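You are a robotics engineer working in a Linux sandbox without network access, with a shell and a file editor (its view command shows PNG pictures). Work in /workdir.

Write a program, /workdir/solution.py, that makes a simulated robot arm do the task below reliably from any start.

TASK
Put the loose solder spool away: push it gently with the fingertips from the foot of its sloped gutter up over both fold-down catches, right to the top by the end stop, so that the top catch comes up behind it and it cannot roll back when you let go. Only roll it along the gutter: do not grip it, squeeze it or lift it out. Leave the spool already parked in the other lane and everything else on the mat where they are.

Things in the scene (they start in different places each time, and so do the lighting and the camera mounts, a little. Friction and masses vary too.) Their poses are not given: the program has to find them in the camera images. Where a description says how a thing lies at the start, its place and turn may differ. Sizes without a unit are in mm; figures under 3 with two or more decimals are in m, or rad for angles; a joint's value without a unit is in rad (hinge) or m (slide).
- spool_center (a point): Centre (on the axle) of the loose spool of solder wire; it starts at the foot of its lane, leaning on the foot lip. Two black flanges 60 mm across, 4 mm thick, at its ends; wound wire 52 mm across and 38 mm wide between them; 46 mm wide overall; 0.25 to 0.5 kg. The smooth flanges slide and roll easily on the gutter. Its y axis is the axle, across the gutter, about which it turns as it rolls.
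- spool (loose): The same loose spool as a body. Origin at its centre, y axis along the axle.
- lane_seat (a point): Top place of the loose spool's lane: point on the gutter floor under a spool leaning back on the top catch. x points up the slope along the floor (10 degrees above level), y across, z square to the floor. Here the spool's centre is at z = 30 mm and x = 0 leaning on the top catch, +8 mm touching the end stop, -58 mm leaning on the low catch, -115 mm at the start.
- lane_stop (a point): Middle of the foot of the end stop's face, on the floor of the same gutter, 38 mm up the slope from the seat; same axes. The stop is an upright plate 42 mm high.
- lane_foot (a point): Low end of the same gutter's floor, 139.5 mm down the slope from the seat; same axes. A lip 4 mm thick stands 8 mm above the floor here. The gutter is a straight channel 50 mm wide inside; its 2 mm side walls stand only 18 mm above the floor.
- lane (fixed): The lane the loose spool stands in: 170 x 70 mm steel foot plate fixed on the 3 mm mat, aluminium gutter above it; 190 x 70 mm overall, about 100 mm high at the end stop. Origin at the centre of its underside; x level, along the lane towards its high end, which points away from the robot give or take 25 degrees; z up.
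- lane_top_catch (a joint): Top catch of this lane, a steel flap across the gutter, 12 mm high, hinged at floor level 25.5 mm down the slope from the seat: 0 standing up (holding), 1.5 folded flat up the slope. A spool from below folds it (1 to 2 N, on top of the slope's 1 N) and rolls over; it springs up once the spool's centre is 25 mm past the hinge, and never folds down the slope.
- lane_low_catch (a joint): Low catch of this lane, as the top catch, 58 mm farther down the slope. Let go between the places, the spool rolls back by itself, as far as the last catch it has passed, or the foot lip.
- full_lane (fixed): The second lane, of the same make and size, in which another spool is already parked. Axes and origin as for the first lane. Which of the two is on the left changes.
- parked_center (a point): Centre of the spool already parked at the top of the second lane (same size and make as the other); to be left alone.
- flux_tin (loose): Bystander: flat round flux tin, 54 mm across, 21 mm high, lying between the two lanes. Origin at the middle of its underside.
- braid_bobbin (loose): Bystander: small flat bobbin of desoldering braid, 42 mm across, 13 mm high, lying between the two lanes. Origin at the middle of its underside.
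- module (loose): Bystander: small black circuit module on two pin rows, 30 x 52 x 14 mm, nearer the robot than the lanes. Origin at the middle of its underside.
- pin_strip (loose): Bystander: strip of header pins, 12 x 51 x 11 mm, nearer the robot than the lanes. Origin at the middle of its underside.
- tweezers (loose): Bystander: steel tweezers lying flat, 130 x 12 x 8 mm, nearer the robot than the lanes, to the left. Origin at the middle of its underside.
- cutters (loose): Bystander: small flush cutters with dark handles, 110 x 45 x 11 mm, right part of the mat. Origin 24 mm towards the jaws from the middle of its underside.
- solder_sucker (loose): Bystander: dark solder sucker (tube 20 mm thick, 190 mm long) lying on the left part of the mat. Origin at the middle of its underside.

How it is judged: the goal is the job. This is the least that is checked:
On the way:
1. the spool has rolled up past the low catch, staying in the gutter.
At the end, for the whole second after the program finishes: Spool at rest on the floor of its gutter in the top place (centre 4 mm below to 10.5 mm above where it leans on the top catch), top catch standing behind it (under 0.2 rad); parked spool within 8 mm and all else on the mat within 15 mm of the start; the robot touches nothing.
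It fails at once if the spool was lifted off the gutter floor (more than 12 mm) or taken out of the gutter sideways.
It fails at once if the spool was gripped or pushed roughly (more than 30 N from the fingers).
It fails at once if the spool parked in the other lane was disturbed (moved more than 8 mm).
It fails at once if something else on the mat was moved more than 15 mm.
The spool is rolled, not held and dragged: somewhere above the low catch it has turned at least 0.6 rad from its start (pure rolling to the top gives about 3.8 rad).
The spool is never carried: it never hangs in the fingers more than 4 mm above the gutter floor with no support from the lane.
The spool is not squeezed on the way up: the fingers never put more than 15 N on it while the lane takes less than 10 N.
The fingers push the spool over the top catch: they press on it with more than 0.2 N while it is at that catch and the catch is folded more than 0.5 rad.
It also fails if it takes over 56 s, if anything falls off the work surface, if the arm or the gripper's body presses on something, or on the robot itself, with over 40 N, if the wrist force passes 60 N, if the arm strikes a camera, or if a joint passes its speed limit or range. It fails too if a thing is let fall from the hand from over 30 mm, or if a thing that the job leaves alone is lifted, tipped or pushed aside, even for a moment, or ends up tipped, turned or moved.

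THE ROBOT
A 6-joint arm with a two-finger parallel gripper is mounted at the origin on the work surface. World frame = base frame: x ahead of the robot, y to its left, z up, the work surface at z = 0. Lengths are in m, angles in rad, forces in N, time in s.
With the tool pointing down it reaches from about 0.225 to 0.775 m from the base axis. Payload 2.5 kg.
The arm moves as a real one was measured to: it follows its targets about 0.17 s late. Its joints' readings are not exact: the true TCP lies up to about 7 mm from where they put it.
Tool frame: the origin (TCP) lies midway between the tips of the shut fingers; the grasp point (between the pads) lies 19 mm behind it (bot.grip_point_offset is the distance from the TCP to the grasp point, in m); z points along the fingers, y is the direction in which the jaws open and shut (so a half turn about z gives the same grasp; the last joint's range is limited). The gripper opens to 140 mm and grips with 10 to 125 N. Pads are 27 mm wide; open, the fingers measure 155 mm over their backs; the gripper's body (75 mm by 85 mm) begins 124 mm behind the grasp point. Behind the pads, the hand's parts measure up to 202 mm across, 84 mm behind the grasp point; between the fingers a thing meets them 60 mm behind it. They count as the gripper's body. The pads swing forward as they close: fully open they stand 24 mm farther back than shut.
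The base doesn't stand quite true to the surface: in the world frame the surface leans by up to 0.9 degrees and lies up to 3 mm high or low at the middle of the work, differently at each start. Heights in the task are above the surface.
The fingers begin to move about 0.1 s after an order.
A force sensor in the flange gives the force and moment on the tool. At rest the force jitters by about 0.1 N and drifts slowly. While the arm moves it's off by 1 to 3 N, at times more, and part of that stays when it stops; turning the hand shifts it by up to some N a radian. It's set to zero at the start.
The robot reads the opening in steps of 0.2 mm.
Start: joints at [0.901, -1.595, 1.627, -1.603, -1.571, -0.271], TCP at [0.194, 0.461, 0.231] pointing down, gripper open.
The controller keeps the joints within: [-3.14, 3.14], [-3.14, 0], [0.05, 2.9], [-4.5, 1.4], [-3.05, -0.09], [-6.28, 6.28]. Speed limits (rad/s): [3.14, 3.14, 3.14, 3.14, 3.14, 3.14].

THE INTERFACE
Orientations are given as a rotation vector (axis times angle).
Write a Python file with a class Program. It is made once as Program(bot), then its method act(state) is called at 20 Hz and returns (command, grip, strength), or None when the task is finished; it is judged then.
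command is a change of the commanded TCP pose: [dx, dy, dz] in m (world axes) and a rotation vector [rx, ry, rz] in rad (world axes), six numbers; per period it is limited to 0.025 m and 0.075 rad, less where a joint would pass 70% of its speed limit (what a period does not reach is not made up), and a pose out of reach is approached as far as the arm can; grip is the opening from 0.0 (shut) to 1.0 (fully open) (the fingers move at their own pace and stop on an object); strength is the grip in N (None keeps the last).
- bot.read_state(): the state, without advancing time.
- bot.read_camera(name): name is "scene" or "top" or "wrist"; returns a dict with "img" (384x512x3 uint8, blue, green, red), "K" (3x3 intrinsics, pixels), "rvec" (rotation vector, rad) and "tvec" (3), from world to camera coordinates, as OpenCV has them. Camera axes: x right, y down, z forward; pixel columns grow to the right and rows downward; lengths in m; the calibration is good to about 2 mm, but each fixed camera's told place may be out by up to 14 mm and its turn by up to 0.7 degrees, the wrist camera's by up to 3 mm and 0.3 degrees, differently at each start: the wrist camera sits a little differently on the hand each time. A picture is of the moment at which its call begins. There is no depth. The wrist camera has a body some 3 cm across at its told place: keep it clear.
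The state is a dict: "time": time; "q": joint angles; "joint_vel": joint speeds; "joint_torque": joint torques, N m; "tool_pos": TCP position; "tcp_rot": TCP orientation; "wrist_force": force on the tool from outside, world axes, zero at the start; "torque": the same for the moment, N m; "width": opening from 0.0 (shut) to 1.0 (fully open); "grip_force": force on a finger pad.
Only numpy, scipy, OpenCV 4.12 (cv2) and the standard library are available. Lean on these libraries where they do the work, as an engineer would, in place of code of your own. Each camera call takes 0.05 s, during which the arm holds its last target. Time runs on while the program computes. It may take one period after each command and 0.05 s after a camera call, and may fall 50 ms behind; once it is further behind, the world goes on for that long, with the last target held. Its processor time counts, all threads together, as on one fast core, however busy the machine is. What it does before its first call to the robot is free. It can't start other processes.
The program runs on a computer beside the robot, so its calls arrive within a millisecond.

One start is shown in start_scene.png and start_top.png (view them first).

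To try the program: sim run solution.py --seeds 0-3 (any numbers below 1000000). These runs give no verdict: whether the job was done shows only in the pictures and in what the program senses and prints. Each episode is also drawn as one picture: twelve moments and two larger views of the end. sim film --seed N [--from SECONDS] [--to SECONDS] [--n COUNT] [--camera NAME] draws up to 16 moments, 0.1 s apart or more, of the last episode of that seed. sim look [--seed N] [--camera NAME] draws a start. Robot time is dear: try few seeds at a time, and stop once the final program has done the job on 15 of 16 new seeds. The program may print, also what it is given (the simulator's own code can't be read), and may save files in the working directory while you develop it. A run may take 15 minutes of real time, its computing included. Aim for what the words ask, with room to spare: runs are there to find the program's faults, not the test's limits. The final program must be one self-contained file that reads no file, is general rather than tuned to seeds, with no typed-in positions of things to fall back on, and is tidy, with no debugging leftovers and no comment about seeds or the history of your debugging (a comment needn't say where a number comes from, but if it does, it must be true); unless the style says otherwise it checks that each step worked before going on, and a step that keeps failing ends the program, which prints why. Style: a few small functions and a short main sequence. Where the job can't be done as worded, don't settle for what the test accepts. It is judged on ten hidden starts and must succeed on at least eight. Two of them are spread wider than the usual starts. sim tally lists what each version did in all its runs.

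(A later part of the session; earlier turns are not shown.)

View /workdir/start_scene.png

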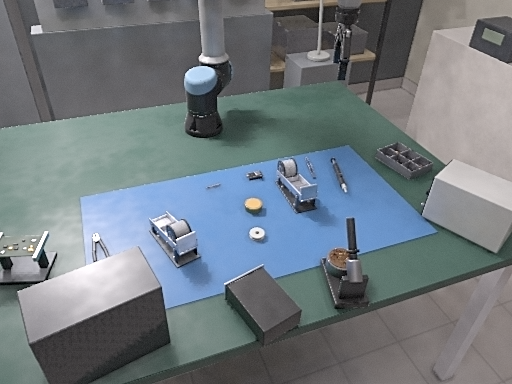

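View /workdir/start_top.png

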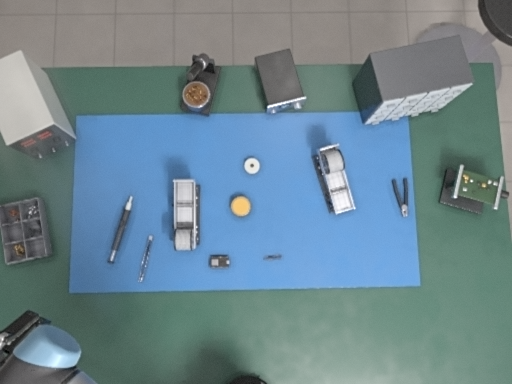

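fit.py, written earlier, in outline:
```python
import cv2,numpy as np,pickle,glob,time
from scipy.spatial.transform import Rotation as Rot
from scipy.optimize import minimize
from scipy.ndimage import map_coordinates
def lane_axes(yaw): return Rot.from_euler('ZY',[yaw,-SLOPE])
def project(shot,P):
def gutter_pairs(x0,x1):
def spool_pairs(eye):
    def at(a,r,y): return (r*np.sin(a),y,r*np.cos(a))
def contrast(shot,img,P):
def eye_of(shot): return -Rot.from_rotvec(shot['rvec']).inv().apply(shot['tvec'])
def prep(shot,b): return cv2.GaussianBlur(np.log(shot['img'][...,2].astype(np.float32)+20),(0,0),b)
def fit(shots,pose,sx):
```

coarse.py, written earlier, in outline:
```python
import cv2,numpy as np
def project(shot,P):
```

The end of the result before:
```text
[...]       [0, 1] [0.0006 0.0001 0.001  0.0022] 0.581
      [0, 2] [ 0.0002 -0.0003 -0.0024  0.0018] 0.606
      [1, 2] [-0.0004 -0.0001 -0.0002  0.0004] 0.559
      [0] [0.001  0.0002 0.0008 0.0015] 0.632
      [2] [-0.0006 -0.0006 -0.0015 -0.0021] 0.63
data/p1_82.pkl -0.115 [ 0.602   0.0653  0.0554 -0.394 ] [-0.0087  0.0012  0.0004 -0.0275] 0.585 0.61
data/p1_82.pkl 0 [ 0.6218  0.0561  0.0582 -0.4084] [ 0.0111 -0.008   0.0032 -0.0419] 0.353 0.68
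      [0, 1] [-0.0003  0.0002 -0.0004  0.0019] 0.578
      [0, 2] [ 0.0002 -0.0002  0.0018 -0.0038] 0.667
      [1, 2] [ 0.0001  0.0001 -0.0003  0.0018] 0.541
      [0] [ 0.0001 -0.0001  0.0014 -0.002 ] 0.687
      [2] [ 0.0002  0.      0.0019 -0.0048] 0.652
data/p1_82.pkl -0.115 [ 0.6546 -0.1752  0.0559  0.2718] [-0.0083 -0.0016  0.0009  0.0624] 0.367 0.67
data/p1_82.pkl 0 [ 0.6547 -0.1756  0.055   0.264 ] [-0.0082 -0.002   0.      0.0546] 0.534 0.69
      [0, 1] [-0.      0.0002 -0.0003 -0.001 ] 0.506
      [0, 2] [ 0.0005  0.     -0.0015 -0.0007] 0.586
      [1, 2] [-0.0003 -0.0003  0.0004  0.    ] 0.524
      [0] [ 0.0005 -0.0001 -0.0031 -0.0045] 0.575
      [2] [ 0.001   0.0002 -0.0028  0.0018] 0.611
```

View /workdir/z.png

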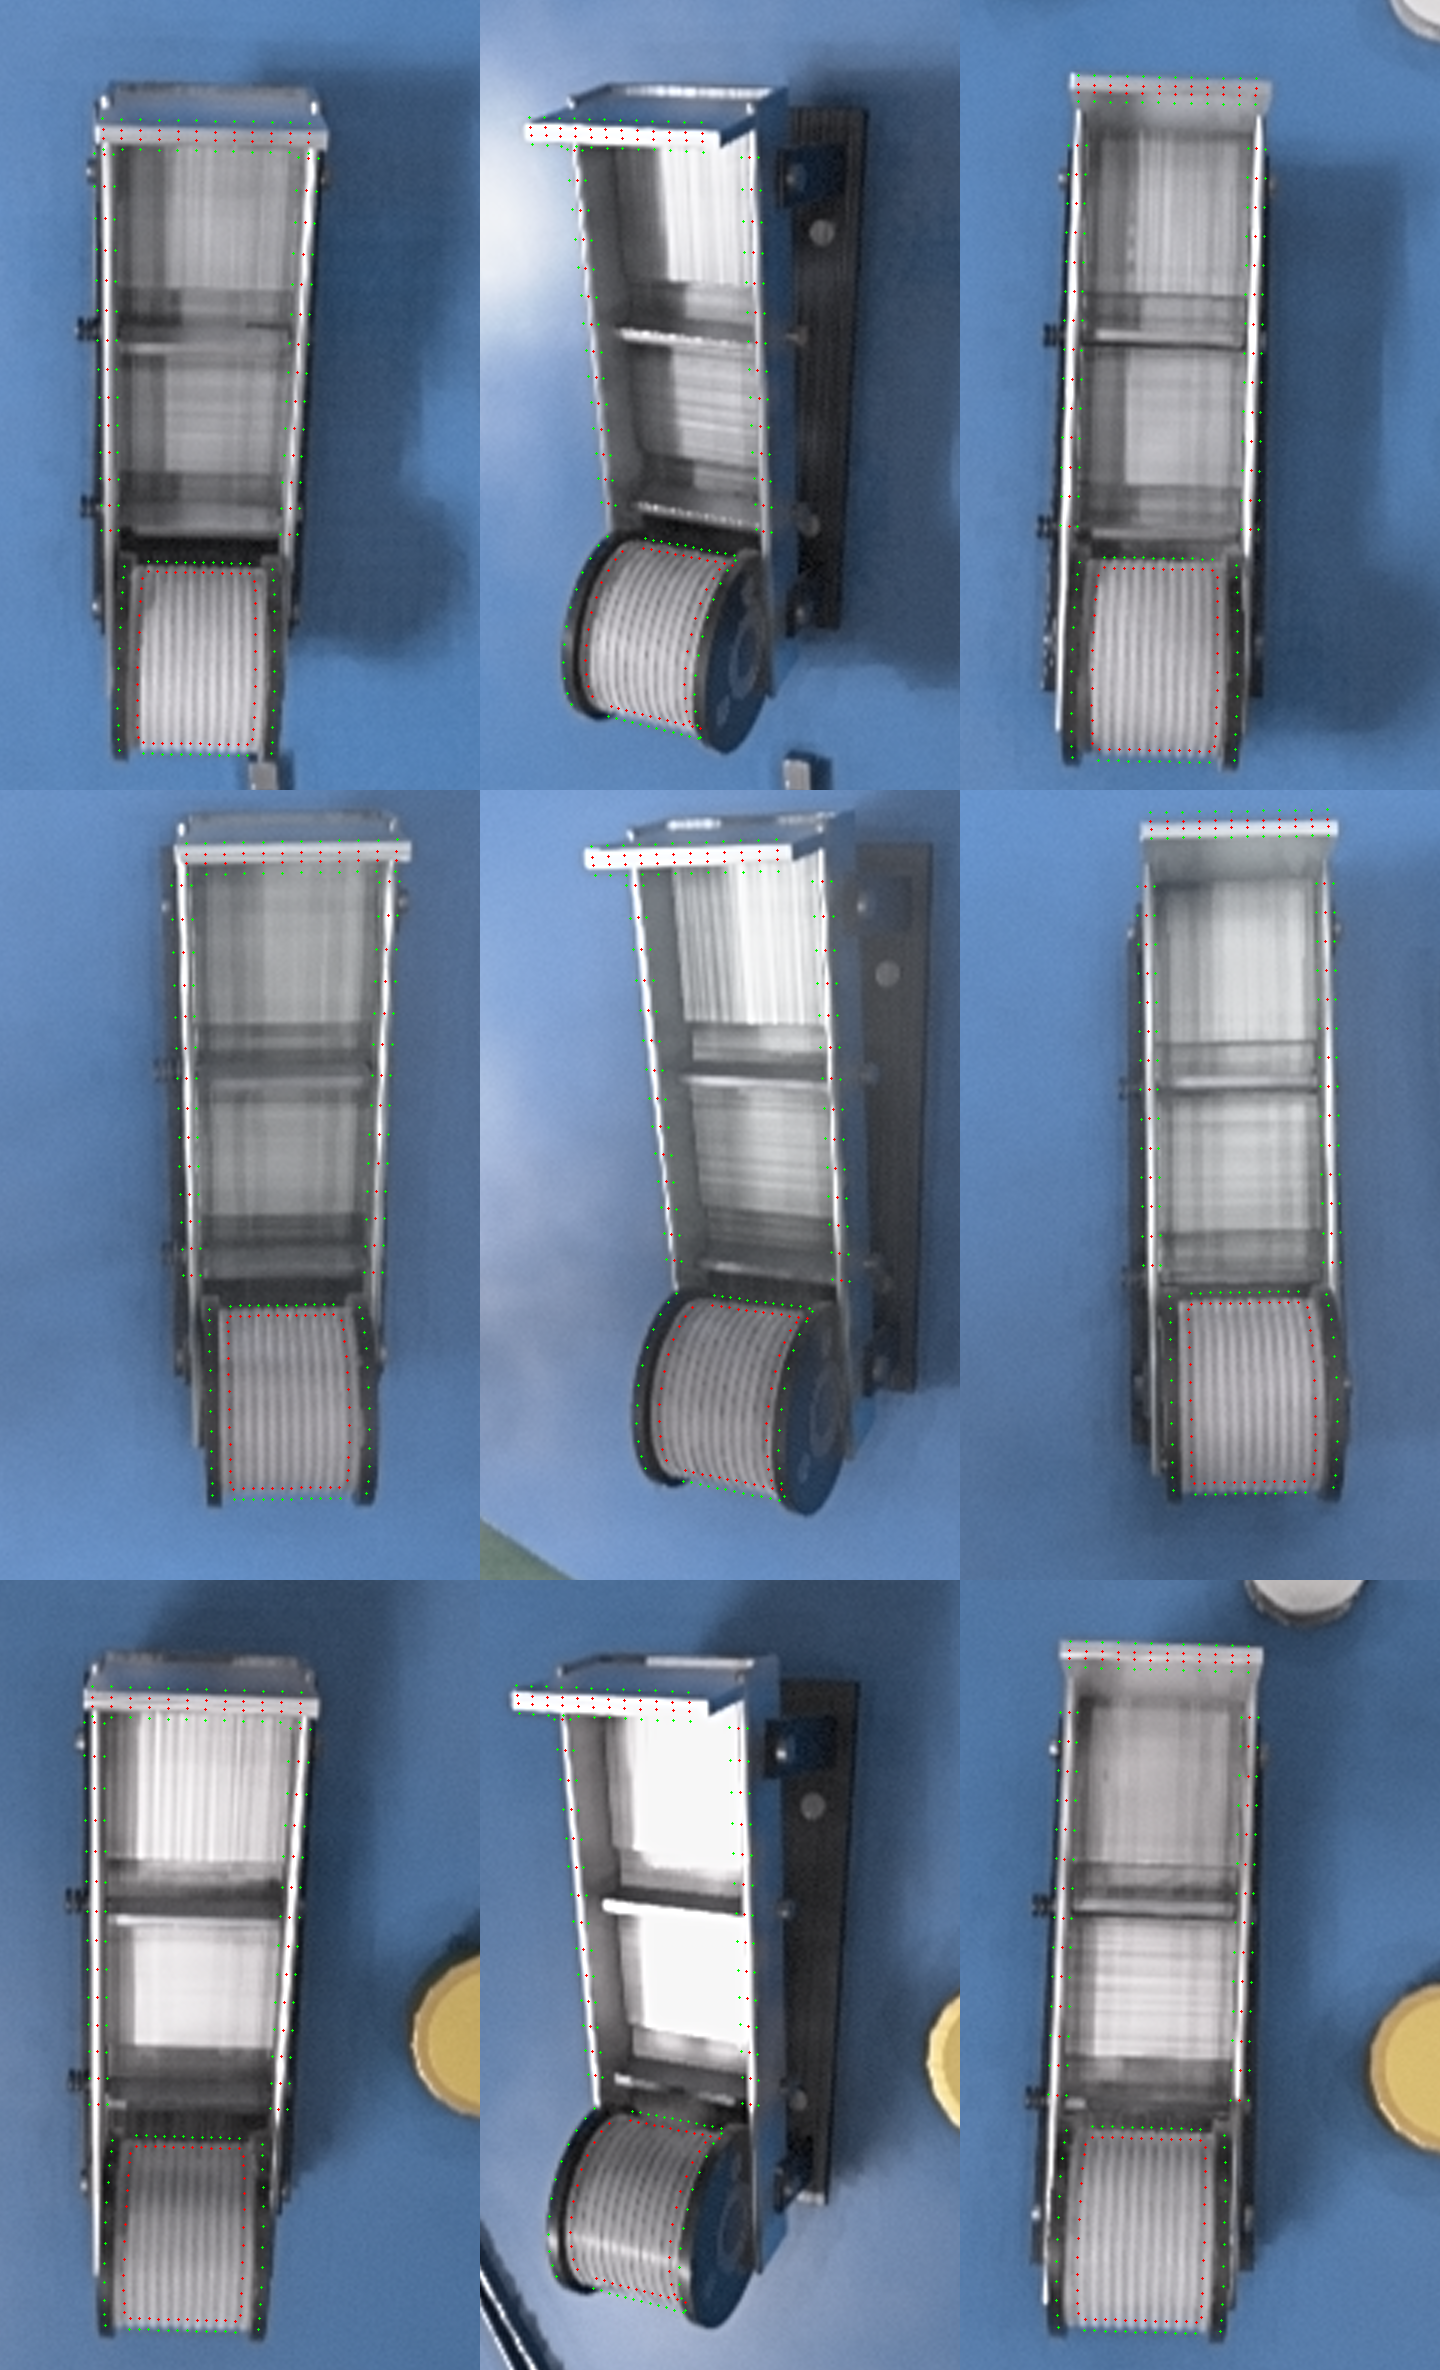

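```bash
cd /workdir; cat > base.py <<'E'
import pickle
E
sed -n '1,/return r.x,-r.fun,models/p' fit.py >> base.py
sed -n '/^def find_lanes/,/return out,plan/p' coarse.py >> base.py
cat >> base.py <<'E'
class Base:
    def __init__(s,bot):
        s.bot=bot; s.st=bot.read_state(); s.p=s.st['tool_pos'].copy(); s.R=Rot.from_rotvec(s.st['tcp_rot']); s.grip=1.0; s.g=s.main(); s.log=[]; s.frames=[]
    def act(s,st):
        s.st=st; s.log.append((st,s.p.copy())); c=next(s.g,None)
        return None if c is None else (c,s.grip,20)
    def move(s,p,R,v=0.25,w=0.9,settle=8):
        d=p-s.p; r=(R*s.R.inv()).as_rotvec()
        n=int(np.ceil(max(np.linalg.norm(d)/v,np.linalg.norm(r)/w,0.3)*1.57/0.05))
        for f in np.diff((1-np.cos(np.linspace(0,np.pi,n+1)))/2):
            s.p=s.p+d*f; yield np.r_[d*f,r*f]
        s.R=R
        for _ in range(settle): yield np.zeros(6)
    def locate(s):
        L=find_lanes(s.bot.read_camera('top'))[0][:2]; L.sort(key=lambda l:-l[1])
        for x,y,yaw,_ in L:
            Z=Rot.from_euler('z',yaw); c=np.array([x,y,0.06]); V=[]
            for rx,ry in((0,-20),(25,0)):
                R=Z*Rot.from_euler('xy',[rx,ry],degrees=True)*Rot.from_euler('x',np.pi)
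                yield from s.move(c-R.apply([0,0,0.125]),R)
                V.append(s.bot.read_camera('wrist'))
            p0=np.array([x+.045*np.cos(yaw),y+.045*np.sin(yaw),.054,yaw])
            a,b=fit(V,p0,-.115),fit(V,p0,0); print(a[:2],b[1])
            if a[1]>b[1]: s.seat=a[0][:3]; s.A=lane_axes(a[0][3]); return
    def W(s,x,y,z): return s.seat+s.A.apply(np.array([x,y,z])*MM)
    def dump(s,name): pickle.dump(dict(log=s.log,frames=s.frames,seat=s.seat,A=s.A.as_matrix(),t0=s.t0),open(f'data/{name}_{int(s.seat[0]*1000)}.pkl','wb'))
E
cat > e1.txt <<'E'
class Program(Base):
    def main(s):
        yield from s.locate()
        s.grip=0.
        R=s.A*Rot.from_euler('x',180+25,degrees=True)
        yield from s.move(s.W(-168,0,90),R)
        yield from s.move(s.W(-168,5,21),R,v=0.08)
        s.t0=len(s.log); f0=s.st['wrist_force'].copy()
        for k in range(400):
            x=s.A.inv().apply(s.p-s.seat)[0]*1000+39.5
            f=s.A.inv().apply(s.st['wrist_force']-f0)
            if x>13 or np.linalg.norm(f)>14: break
            if k%12==0: s.frames.append((s.bot.read_camera('wrist'),s.st))
            d=s.A.apply([0.0007 if x<0 else 0.0002,0,0]); s.p=s.p+d; yield np.r_[d,0,0,0]
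        for _ in range(6): yield np.zeros(6)
        yield from s.move(s.p+s.A.apply([-.016,0,0]),R,v=0.02)
        s.frames.append((s.bot.read_camera('wrist'),s.st))
        yield from s.move(s.p+s.A.apply([0,0,.08]),R,v=0.1)
        s.dump('e1')
E
cat base.py e1.txt > e1.py; sim run e1.py --seeds 2
cat > show.py <<'E'
import pickle,sys,numpy as np,cv2
from fit import project
d=pickle.load(open(sys.argv[1],'rb'));A=d['A'];L=d['log'][d['t0']:];f0=L[0][0]['wrist_force']
for st,p in L[::int(sys.argv[2])]:
    print('%.2f'%st['time'],np.round((st['tool_pos']-d['seat'])@A*1000,1),np.round((p-d['seat'])@A*1000,1),np.round((st['wrist_force']-f0)@A,2))
T=[]
for sh,st in d['frames']:
    im=cv2.resize(sh['img'][80:240,180:340],None,fx=2.4,fy=2.4,interpolation=cv2.INTER_CUBIC)
    im=np.uint8(255*(im/255)**0.6)
    cv2.putText(im,'%.0f'%(((st['tool_pos']-d['seat'])@A)[0]*1000+39.5),(5,25),0,.8,(0,0,255),2);T.append(im)
while len(T)%5:T.append(T[0]*0)
if T:cv2.imwrite('z.png',np.vstack([np.hstack(T[i:i+5]) for i in range(0,len(T),5)]))
E
python3 show.py data/e1_*.pkl 3
```

View /workdir/z.png

```text
seed 2: ran (27.67 s, 1.18 s of it while the program computed)
  peaks (forces smoothed over 0.04 s; joint_speed as a share of its limit): {'wrist_N': 17.39, 'joint_speed': 0.29}
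  printed:
    (array([ 0.63365028,  0.14376974,  0.05286653, -0.3317485 ]), np.float64(0.5816068053245544)) 0.24705654382705688
seed 2 drawn, picture: /workdir/pics/film_8_2.png
1 run
9.43 [-168.    5.   21.] [-167.3    5.    21. ] [0. 0. 0.]
9.57 [-167.1    5.    21. ] [-165.2    5.    21. ] [-0.07 -0.24 -0.18]
9.72 [-165.2    5.    21. ] [-163.1    5.    21. ] [ 0.07 -0.07 -0.46]
9.88 [-163.2    5.    21. ] [-161.    5.   21.] [-0.22 -0.05 -0.65]
10.07 [-160.5    5.    21. ] [-158.9    5.    21. ] [-0.12 -0.04 -0.57]
10.22 [-158.9    5.    21. ] [-156.8    5.    21. ] [ 0.01  0.06 -0.58]
10.38 [-156.9    5.    21. ] [-154.7    5.    21. ] [-0.44  0.11 -0.2 ]
10.53 [-154.8    5.    21. ] [-152.6    5.    21. ] [-0.37  0.17 -0.71]
10.72 [-152.2    5.    21. ] [-150.5    5.    21. ] [-1.28  0.67  0.25]
10.88 [-150.6    5.1   21. ] [-148.4    5.    21. ] [-1.76 -0.2   0.37]
11.03 [-148.6    5.1   21. ] [-146.3    5.    21. ] [-1.35 -0.01  0.72]
11.18 [-146.5    5.1   21. ] [-144.2    5.    21. ] [-1.49  0.15  0.49]
11.38 [-144.     5.1   20.9] [-142.1    5.    21. ] [-2.55 -0.21  0.97]
11.53 [-142.4    5.1   20.9] [-140.    5.   21.] [-2.76  0.03  0.79]
11.68 [-140.4    5.1   20.9] [-137.9    5.    21. ] [-2.9  -0.38  1.05]
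11.82 [-138.3    5.1   20.9] [-135.8    5.    21. ] [-2.39 -0.14  1.23]
12.03 [-135.6    5.1   21. ] [-133.7    5.    21. ] [-2.19  0.13  0.88]
12.18 [-134.     5.1   20.9] [-131.6    5.    21. ] [-2.53  0.46  0.75]
12.32 [-131.9    5.1   21. ] [-129.5    5.    21. ] [-2.57 -0.    0.92]
12.47 [-129.9    5.1   20.9] [-127.4    5.    21. ] [-2.8  -0.11  1.03]
12.68 [-127.2    5.1   20.9] [-125.3    5.    21. ] [-2.65 -0.06  1.2 ]
12.82 [-125.6    5.1   20.9] [-123.2    5.    21. ] [-2.91  0.01  1.52]
12.97 [-123.6    5.1   20.9] [-121.1    5.    21. ] [-2.94  0.01  1.16]
13.12 [-121.5    5.1   20.9] [-119.    5.   21.] [-2.36  0.36  1.03]
13.32 [-118.7    5.1   21. ] [-116.9    5.    21. ] [-2.    0.05  0.77]
13.47 [-117.1    5.1   21. ] [-114.8    5.    21. ] [-2.11  0.11  0.57]
13.62 [-115.1    5.1   21. ] [-112.7    5.    21. ] [-2.08  0.12  0.85]
13.78 [-113.     5.1   20.9] [-110.6    5.    21. ] [-1.84  0.6   0.75]
13.97 [-110.3    5.1   21. ] [-108.5    5.    21. ] [-1.84  0.18  0.35]
14.12 [-108.7    5.1   21. ] [-106.4    5.    21. ] [-1.69  0.02  0.06]
14.28 [-106.6    5.1   21. ] [-104.3    5.    21. ] [-1.22  0.08 -0.12]
14.43 [-104.4    5.    21. ] [-102.2    5.    21. ] [-0.35  0.22 -0.12]
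14.62 [-101.7    5.    21. ] [-100.1    5.    21. ] [-0.13  0.34 -0.06]
14.78 [-100.2    5.    21. ] [-98.   5.  21.] [-1.33  0.19  0.44]
14.93 [-98.2   5.   21. ] [-95.9   5.   21. ] [-1.38  0.13 -0.02]
15.07 [-96.1   5.   21. ] [-93.8   5.   21. ] [-1.07  0.37  0.12]
15.28 [-93.3   5.   21. ] [-91.7   5.   21. ] [-0.6   0.1  -0.25]
15.43 [-91.7   5.   21. ] [-89.6   5.   21. ] [-0.14  0.46 -0.08]
15.57 [-89.8   5.   21. ] [-87.5   5.   21. ] [-2.01  0.34  0.71]
15.72 [-87.8   5.1  21. ] [-85.4   5.   21. ] [-2.94 -0.09  1.22]
15.93 [-85.2   5.1  21. ] [-83.3   5.   21. ] [-2.38  0.14  1.38]
16.07 [-83.6   5.1  20.9] [-81.2   5.   21. ] [-2.85  0.3   1.35]
16.23 [-81.5   5.1  21. ] [-79.1   5.   21. ] [-2.56 -0.12  1.34]
16.38 [-79.5   5.1  21. ] [-77.   5.  21.] [-2.35  0.04  0.37]
16.57 [-76.8   5.1  21. ] [-74.9   5.   21. ] [-2.24  0.18  1.14]
16.73 [-75.1   5.1  20.9] [-72.8   5.   21. ] [-2.81 -0.21  0.81]
16.88 [-73.2   5.1  20.9] [-70.7   5.   21. ] [-2.81 -0.3   1.24]
17.02 [-71.1   5.1  20.9] [-68.6   5.   21. ] [-2.63  0.1   0.68]
17.23 [-68.4   5.1  20.9] [-66.5   5.   21. ] [-2.73  0.47  0.93]
17.38 [-66.8   5.1  20.9] [-64.4   5.   21. ] [-3.07  0.33  1.23]
17.52 [-64.8   5.1  21. ] [-62.3   5.   21. ] [-2.82  0.11  0.66]
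17.68 [-62.6   5.1  21. ] [-60.2   5.   21. ] [-2.23  0.11  0.7 ]
17.88 [-59.9   5.1  21. ] [-58.1   5.   21. ] [-2.04  0.05  0.7 ]
18.02 [-58.3   5.1  21. ] [-56.   5.  21.] [-2.15 -0.04  0.94]
18.18 [-56.3   5.1  21. ] [-53.9   5.   21. ] [-1.8  -0.01  0.94]
18.32 [-54.2   5.1  21. ] [-51.8   5.   21. ] [-2.13  0.36  1.19]
18.52 [-51.5   5.1  21. ] [-49.7   5.   21. ] [-2.11  0.47  0.26]
18.68 [-49.8   5.1  21. ] [-47.6   5.   21. ] [-1.22 -0.14  0.43]
18.82 [-47.8   5.1  21. ] [-45.5   5.   21. ] [-0.84  0.43 -0.05]
18.98 [-45.6   5.   21. ] [-43.4   5.   21. ] [-0.6   0.64 -0.34]
19.18 [-42.9   5.   21. ] [-41.3   5.   21. ] [-0.61  0.41 -0.16]
19.32 [-41.4   5.1  21. ] [-39.2   5.   21. ] [-1.43  0.4   0.38]
19.48 [-39.7   5.   21. ] [-38.6   5.   21. ] [-0.67  0.31  0.02]
19.62 [-38.8   5.   21. ] [-38.   5.  21.] [-1.25 -0.05 -0.29]
19.82 [-37.9   5.   21. ] [-37.4   5.   21. ] [-0.79  0.22  0.07]
19.98 [-37.4   5.   21. ] [-36.8   5.   21. ] [-0.66  0.05  0.1 ]
20.12 [-36.9   5.   21. ] [-36.2   5.   21. ] [-0.67  0.11 -0.42]
20.27 [-36.3   5.   21. ] [-35.6   5.   21. ] [-0.74  0.21 -0.26]
20.48 [-35.5   5.   21. ] [-35.   5.  21.] [-0.41  0.12 -0.22]
20.62 [-35.   5.  21.] [-34.4   5.   21. ] [-0.75 -0.01 -0.41]
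20.77 [-34.5   5.   21. ] [-33.8   5.   21. ] [-0.68  0.34 -0.33]
20.93 [-33.8   5.   21. ] [-33.2   5.   21. ] [-0.3   0.43 -0.27]
21.12 [-33.   5.  21.] [-32.6   5.   21. ] [-0.27  0.12 -0.2 ]
21.27 [-32.7   5.   21. ] [-32.   5.  21.] [-1.77  0.35  0.35]
21.43 [-32.2   5.1  21. ] [-31.4   5.   21. ] [-1.63  0.38  0.36]
21.57 [-31.6   5.1  21. ] [-30.8   5.   21. ] [-1.81  0.09  0.17]
21.77 [-30.8   5.1  21. ] [-30.2   5.   21. ] [-1.56  0.17  0.47]
21.93 [-30.4   5.1  21. ] [-29.6   5.   21. ] [-1.53  0.1   0.32]
22.07 [-29.8   5.1  21. ] [-29.   5.  21.] [-1.08 -0.13  0.01]
22.23 [-29.2   5.1  21. ] [-28.4   5.   21. ] [-2.47  0.08  1.13]
22.43 [-29.    5.2  20.8] [-27.8   5.   21. ] [-7.52 -1.23  3.5 ]
22.57 [-28.8   5.3  20.7] [-27.2   5.   21. ] [-10.61  -2.13   5.26]
22.73 [-28.7   5.3  20.6] [-27.   5.  21.] [-14.37  -2.78   7.44]
22.88 [-28.7   5.4  20.6] [-27.   5.  21.] [-15.27  -2.81   7.26]
23.02 [-28.7   5.4  20.5] [-27.2   5.   21. ] [-15.16  -2.94   7.75]
23.18 [-28.8   5.4  20.6] [-28.4   5.   21. ] [-11.21  -1.25   4.42]
23.32 [-29.2   5.2  20.8] [-30.5   5.   21. ] [-2.28  0.94 -0.99]
23.48 [-30.6   5.   21. ] [-33.1   5.   21. ] [-0.5  -0.01 -0.23]
23.62 [-33.1   5.   20.9] [-36.   5.  21.] [-0.19  0.37 -0.67]
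23.77 [-35.9   5.   21. ] [-38.7   5.   21. ] [ 0.02  0.41 -0.25]
23.93 [-38.5   5.   21. ] [-41.   5.  21.] [ 0.09 -0.03 -0.23]
24.07 [-40.8   5.   21. ] [-42.5   5.   21. ] [ 0.52  0.1  -0.14]
24.23 [-42.3   5.   21. ] [-43.   5.  21.] [ 0.61  0.17 -0.05]
24.38 [-42.8   5.   21. ] [-43.   5.  21.] [ 0.72  0.19 -0.32]
24.52 [-43.   5.  21.] [-43.   5.  21.] [ 0.41  0.04 -0.23]
24.73 [-43.   5.  21.] [-43.    5.   21.3] [ 0.49  0.26 -0.13]
24.88 [-43.    5.   21.8] [-43.    5.   25.6] [ 0.78  0.14 -0.19]
25.02 [-43.1   5.   26.1] [-43.    5.   34.5] [-0.08  0.46 -1.28]
25.18 [-43.    5.   34.7] [-43.    5.   46.8] [ 0.    0.3  -1.37]
25.32 [-43.    5.   46.7] [-43.   5.  61.] [-0.29 -0.05 -1.2 ]
25.48 [-42.9   5.   60.5] [-43.    5.   75.2] [-0.56 -0.33  0.03]
25.62 [-42.9   5.   74.4] [-43.    5.   87.5] [-0.23  0.37 -0.28]
25.77 [-42.9   5.   86.5] [-43.    5.   96.4] [-0.04 -0.13 -0.06]
25.93 [-42.9   5.   95.4] [-43.    5.  100.7] [ 0.68  0.29 -0.12]
26.07 [-42.9   5.   99.8] [-43.   5. 101.] [ 0.15 -0.17 -0.31]
26.23 [-43.    5.  100.8] [-43.   5. 101.] [ 0.02 -0.05 -0.22]
26.38 [-43.   5. 101.] [-43.   5. 101.] [ 0.06 -0.07 -0.41]
```

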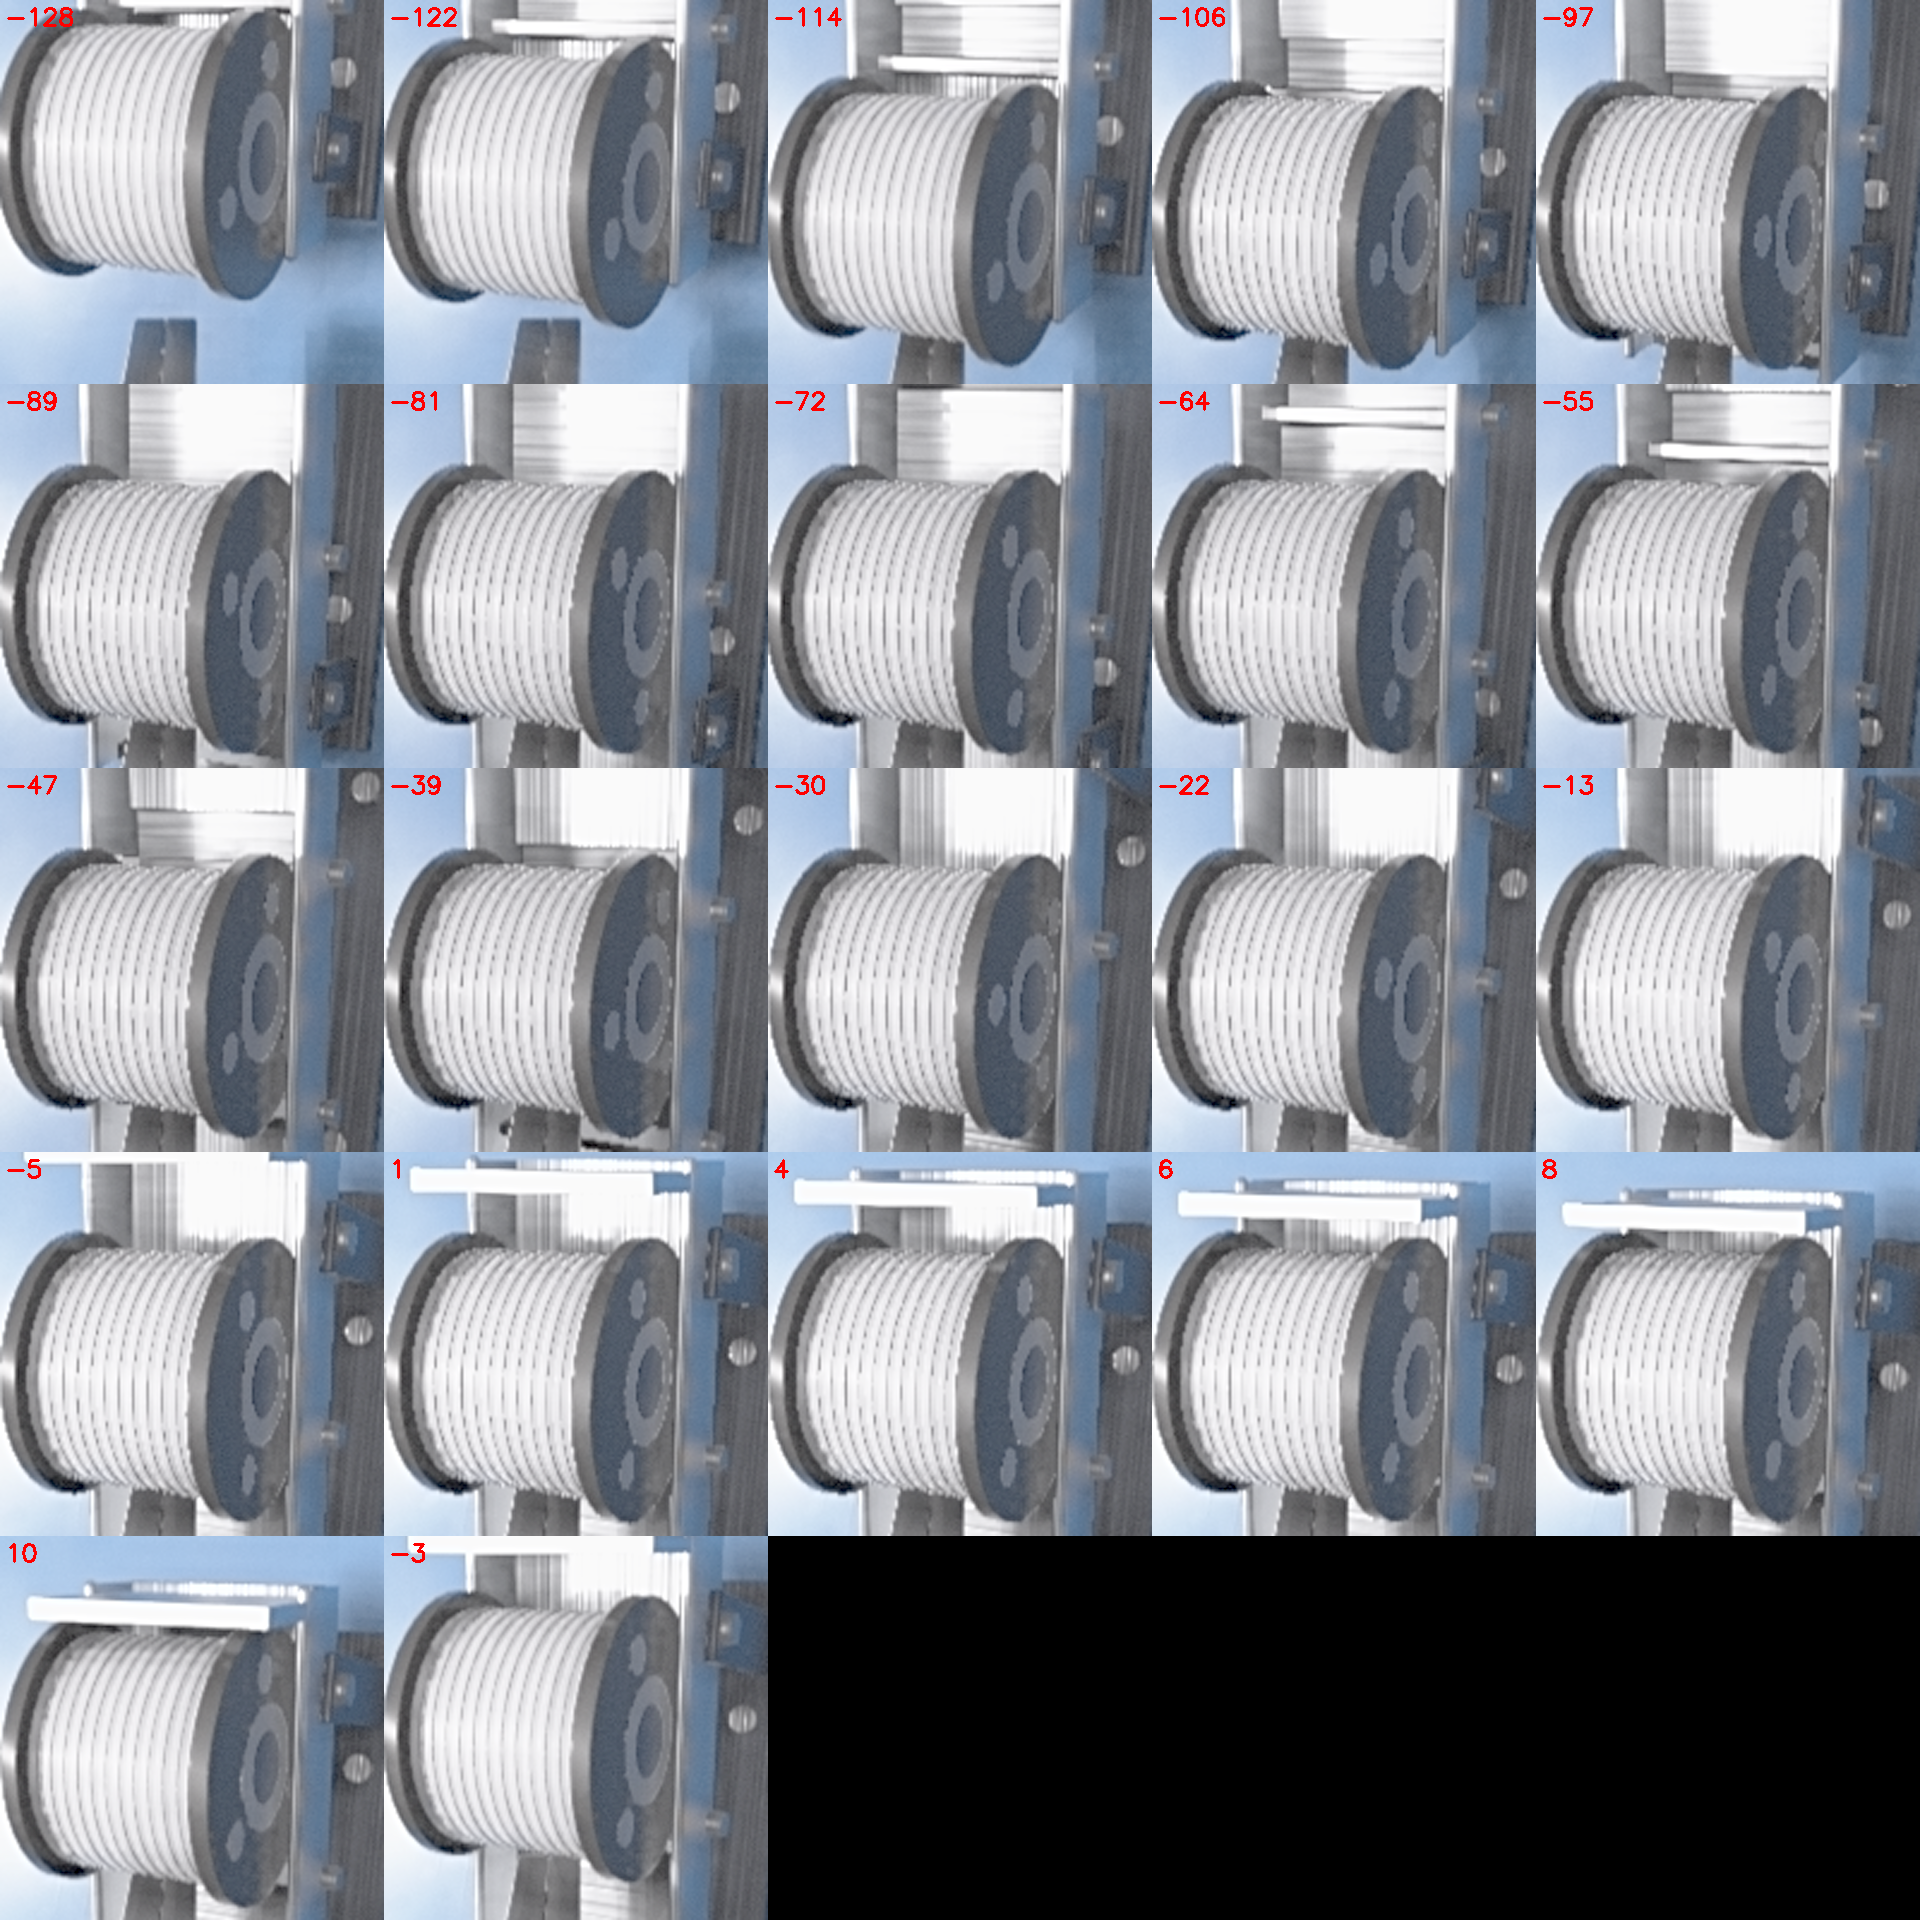

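```bash
cd /workdir; mkdir -p looks; for s in $(seq 10 45); do f=$(sim look --seed $s --camera top | awk '{print $2}'); cp $f looks/$s.png; done
cat > t1.py <<'E'
import pickle,glob,cv2,numpy as np
from coarse import *
d=pickle.load(open('data/p0_0.pkl','rb'))['top'];T=[]
for f in sorted(glob.glob('looks/*')):
    d['img']=cv2.imread(f);o,plan,mat=find_lanes(d);print(f,np.round(o[:2],2).ravel(),round(o[2][3],2))
    T.append(cv2.resize(d['img'][60:320,40:470],(320,194)))
cv2.imwrite('z.png',np.vstack([np.hstack(T[i:i+6]) for i in range(0,36,6)]))
E
python3 t1.py
```

View /workdir/z.png

```bash
cd /workdir; cat > t2.py <<'E'
from fit import *
rng=np.random.default_rng(0)
for f in sorted(glob.glob('data/p1_*')):
    d=pickle.load(open(f,'rb'))
    for L,V in zip(d['lanes'],d['views']):
        shots=[v[0] for v in V[1:]]; p0=np.array([L[0]+.045*np.cos(L[2]),L[1]+.045*np.sin(L[2]),.054,L[2]])
        a,b=fit(shots,p0,-.115),fit(shots,p0,0); sx=-.115 if a[1]>b[1] else 0; p=(a if sx else b)[0]
        print(f,sx,[round(fit(shots,p+rng.uniform(-1,1,4)*[.027,.027,.008,.1],sx)[1],2) for _ in range(12)])
E
python3 t2.py
```

```text
looks/10.png [ 0.65 -0.2   0.21  0.99  0.64  0.08 -0.26  0.95] 0.42
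looks/11.png [ 0.55  0.06 -0.31  0.99  0.66 -0.27 -0.21  0.98] 0.4
looks/12.png [ 0.61 -0.15 -0.31  0.99  0.59  0.16 -0.73  0.98] 0.41
looks/13.png [ 0.55 -0.17 -0.21  0.99  0.63  0.12 -0.26  0.99] 0.4
looks/14.png [ 0.6   0.25  0.42  0.98  0.54 -0.2   0.26  0.96] 0.42
looks/15.png [ 0.59 -0.11  0.    0.99  0.53  0.12 -0.37  0.98] 0.41
looks/16.png [ 0.51 -0.25 -0.16  0.99  0.57  0.21  0.79  0.99] 0.4
looks/17.png [ 0.55 -0.18  0.1   0.99  0.58  0.16 -0.05  0.98] 0.42
looks/18.png [ 0.64 -0.13 -0.37  0.99  0.63  0.17  0.26  0.98] 0.42
looks/19.png [ 0.58 -0.27 -0.42  0.99  0.56  0.26 -0.16  0.96] 0.42
looks/20.png [ 0.68  0.21  0.26  0.98  0.56 -0.24  0.    0.95] 0.41
looks/21.png [ 0.63 -0.23 -0.73  0.98  0.54  0.29 -0.26  0.94] 0.42
looks/22.png [ 0.58 -0.22  0.1   0.98  0.65  0.08  0.21  0.97] 0.46
looks/23.png [ 0.59 -0.07  0.    0.98  0.56  0.24 -0.26  0.98] 0.45
looks/24.png [ 0.58 -0.26 -0.05  0.99  0.63  0.25  0.16  0.98] 0.4
looks/25.png [ 0.5   0.16  0.    0.97  0.66 -0.15  0.68  0.93] 0.42
looks/26.png [ 0.56  0.19  0.21  0.99  0.6  -0.1  -0.42  0.98] 0.41
looks/27.png [ 0.58 -0.18 -0.21  0.98  0.64  0.19 -0.21  0.98] 0.46
looks/28.png [ 0.62  0.14 -0.37  0.98  0.58 -0.27 -0.1   0.96] 0.42
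looks/29.png [ 0.61 -0.14  0.21  1.    0.56  0.07 -0.1   0.99] 0.4
looks/30.png [ 0.56  0.13  0.16  1.    0.59 -0.19 -0.31  0.99] 0.43
looks/31.png [ 0.56 -0.16 -0.05  0.98  0.68  0.14 -0.47  0.94] 0.41
looks/32.png [ 0.57 -0.17 -0.16  0.99  0.55  0.24  0.1   0.98] 0.4
looks/33.png [ 0.65  0.08 -0.16  0.99  0.58 -0.12 -0.26  0.98] 0.43
looks/34.png [ 0.57  0.14  0.16  0.99  0.68 -0.07  0.26  0.95] 0.41
looks/35.png [ 0.56 -0.15  0.37  0.98  0.67  0.18  0.58  0.95] 0.41
looks/36.png [ 0.58  0.1  -0.05  0.98  0.63 -0.22  0.16  0.9 ] 0.43
looks/37.png [ 0.6  -0.21  0.16  0.99  0.67  0.2  -0.47  0.95] 0.46
looks/38.png [ 0.64  0.03  0.1   0.98  0.69 -0.21  0.37  0.96] 0.42
looks/39.png [ 0.62  0.15  0.    0.99  0.5  -0.23 -0.16  0.95] 0.43
looks/40.png [ 0.6   0.21  0.16  0.99  0.6  -0.14 -0.37  0.99] 0.43
looks/41.png [ 0.53  0.29  0.31  0.98  0.55 -0.19  0.42  0.96] 0.42
looks/42.png [ 0.63  0.13  0.16  0.99  0.56 -0.2   0.    0.93] 0.42
looks/43.png [ 0.55  0.06  0.31  0.99  0.57 -0.18 -0.16  0.99] 0.42
looks/44.png [ 0.51  0.12  0.47  0.99  0.55 -0.1   0.37  0.98] 0.4
looks/45.png [ 0.52  0.2   0.31  0.99  0.59 -0.28  0.1   0.96] 0.43
```

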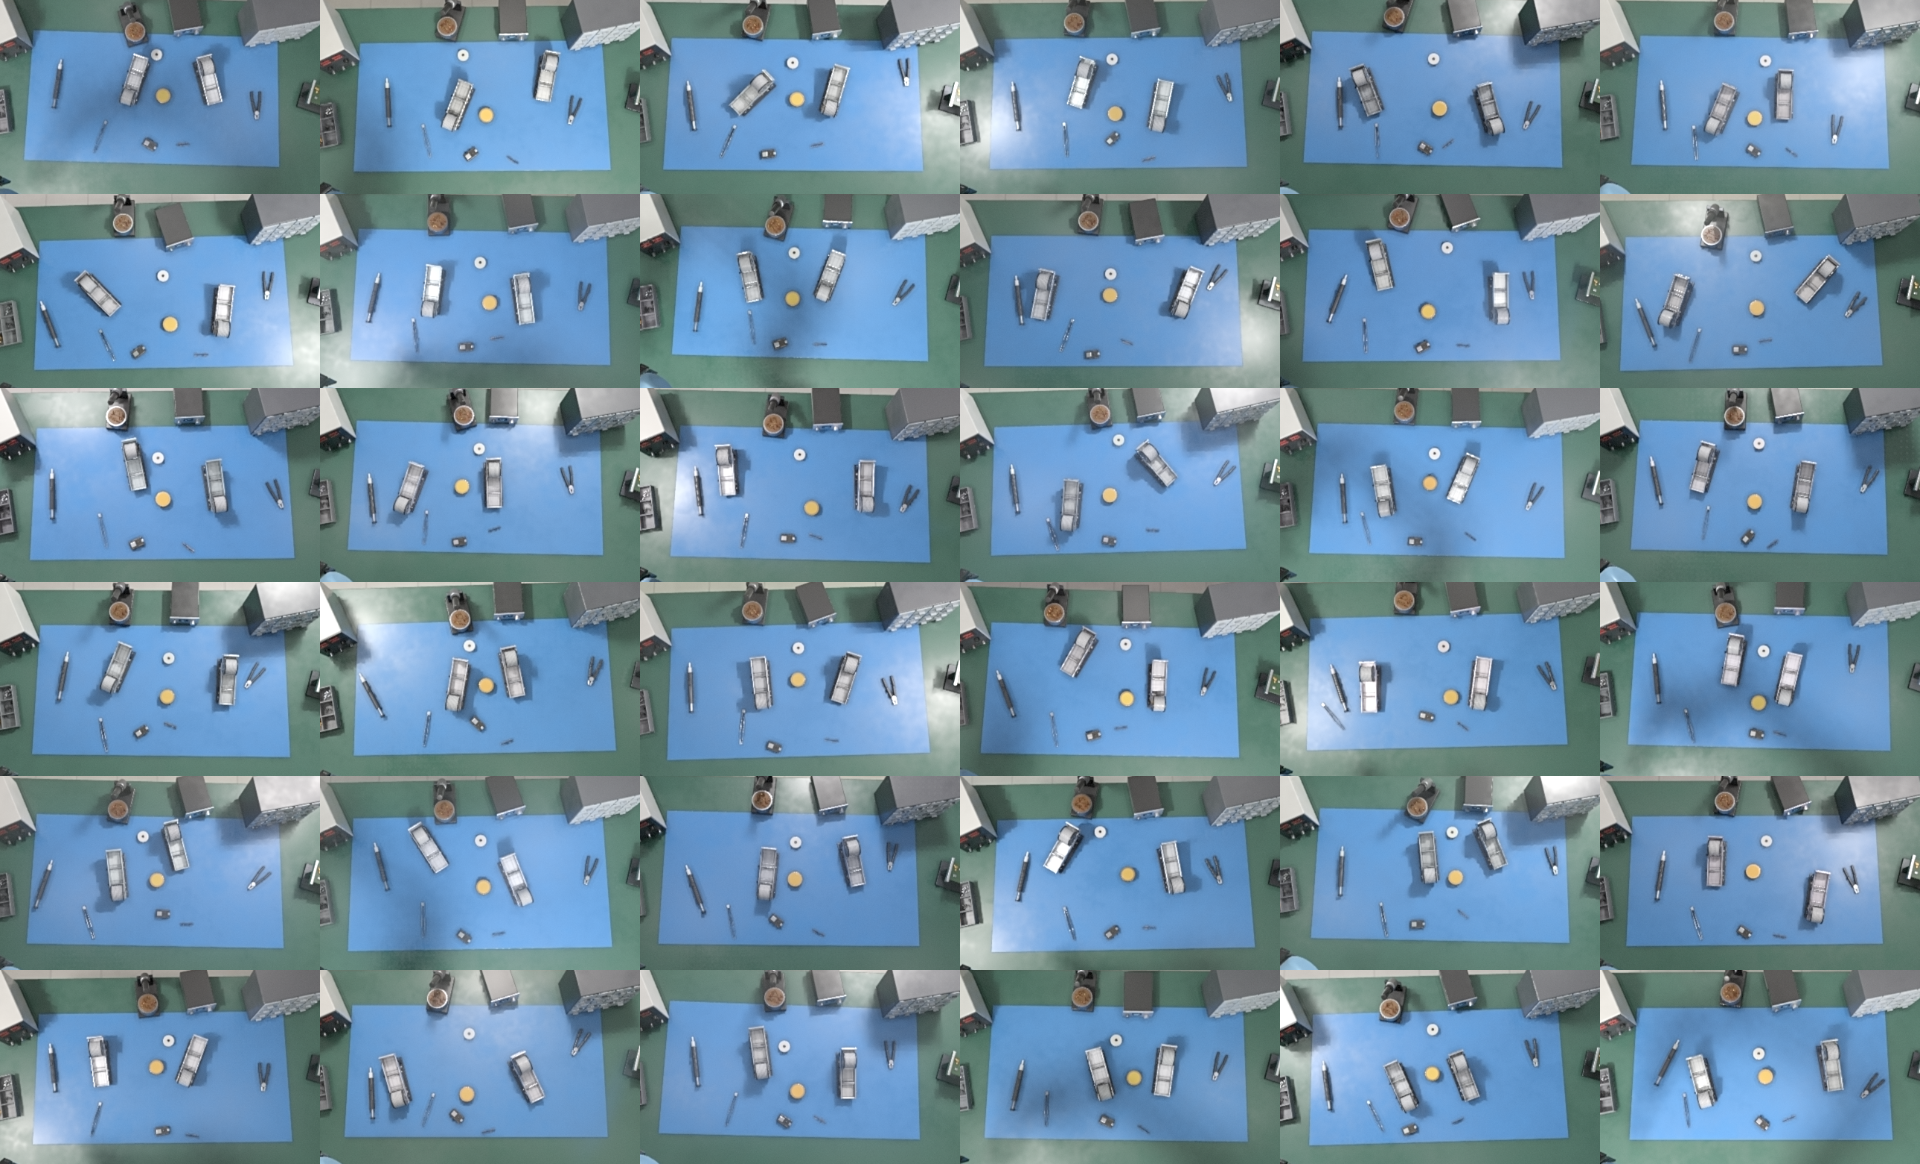

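```text
data/p1_160.pkl -0.115 [np.float64(0.57), np.float64(0.57), np.float64(0.57), np.float64(0.57), np.float64(0.57), np.float64(0.57), np.float64(0.57), np.float64(0.57), np.float64(0.56), np.float64(0.57), np.float64(0.57), np.float64(0.57)]
data/p1_160.pkl 0 [np.float64(0.55), np.float64(0.55), np.float64(0.55), np.float64(0.55), np.float64(0.55), np.float64(0.55), np.float64(0.55), np.float64(0.55), np.float64(0.55), np.float64(0.55), np.float64(0.55), np.float64(0.55)]
data/p1_312.pkl 0 [np.float64(0.51), np.float64(0.51), np.float64(0.51), np.float64(0.51), np.float64(0.51), np.float64(0.51), np.float64(0.51), np.float64(0.51), np.float64(0.51), np.float64(0.51), np.float64(0.51), np.float64(0.51)]
data/p1_312.pkl -0.115 [np.float64(0.56), np.float64(0.56), np.float64(0.56), np.float64(0.56), np.float64(0.56), np.float64(0.56), np.float64(0.56), np.float64(0.56), np.float64(0.56), np.float64(0.56), np.float64(0.56), np.float64(0.56)]
data/p1_82.pkl -0.115 [np.float64(0.54), np.float64(0.53), np.float64(0.54), np.float64(0.54), np.float64(0.54), np.float64(0.53), np.float64(0.54), np.float64(0.54), np.float64(0.54), np.float64(0.54), np.float64(0.54), np.float64(0.54)]
data/p1_82.pkl 0 [np.float64(0.52), np.float64(0.52), np.float64(0.52), np.float64(0.52), np.float64(0.52), np.float64(0.52), np.float64(0.52), np.float64(0.52), np.float64(0.52), np.float64(0.52), np.float64(0.52), np.float64(0.52)]
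```

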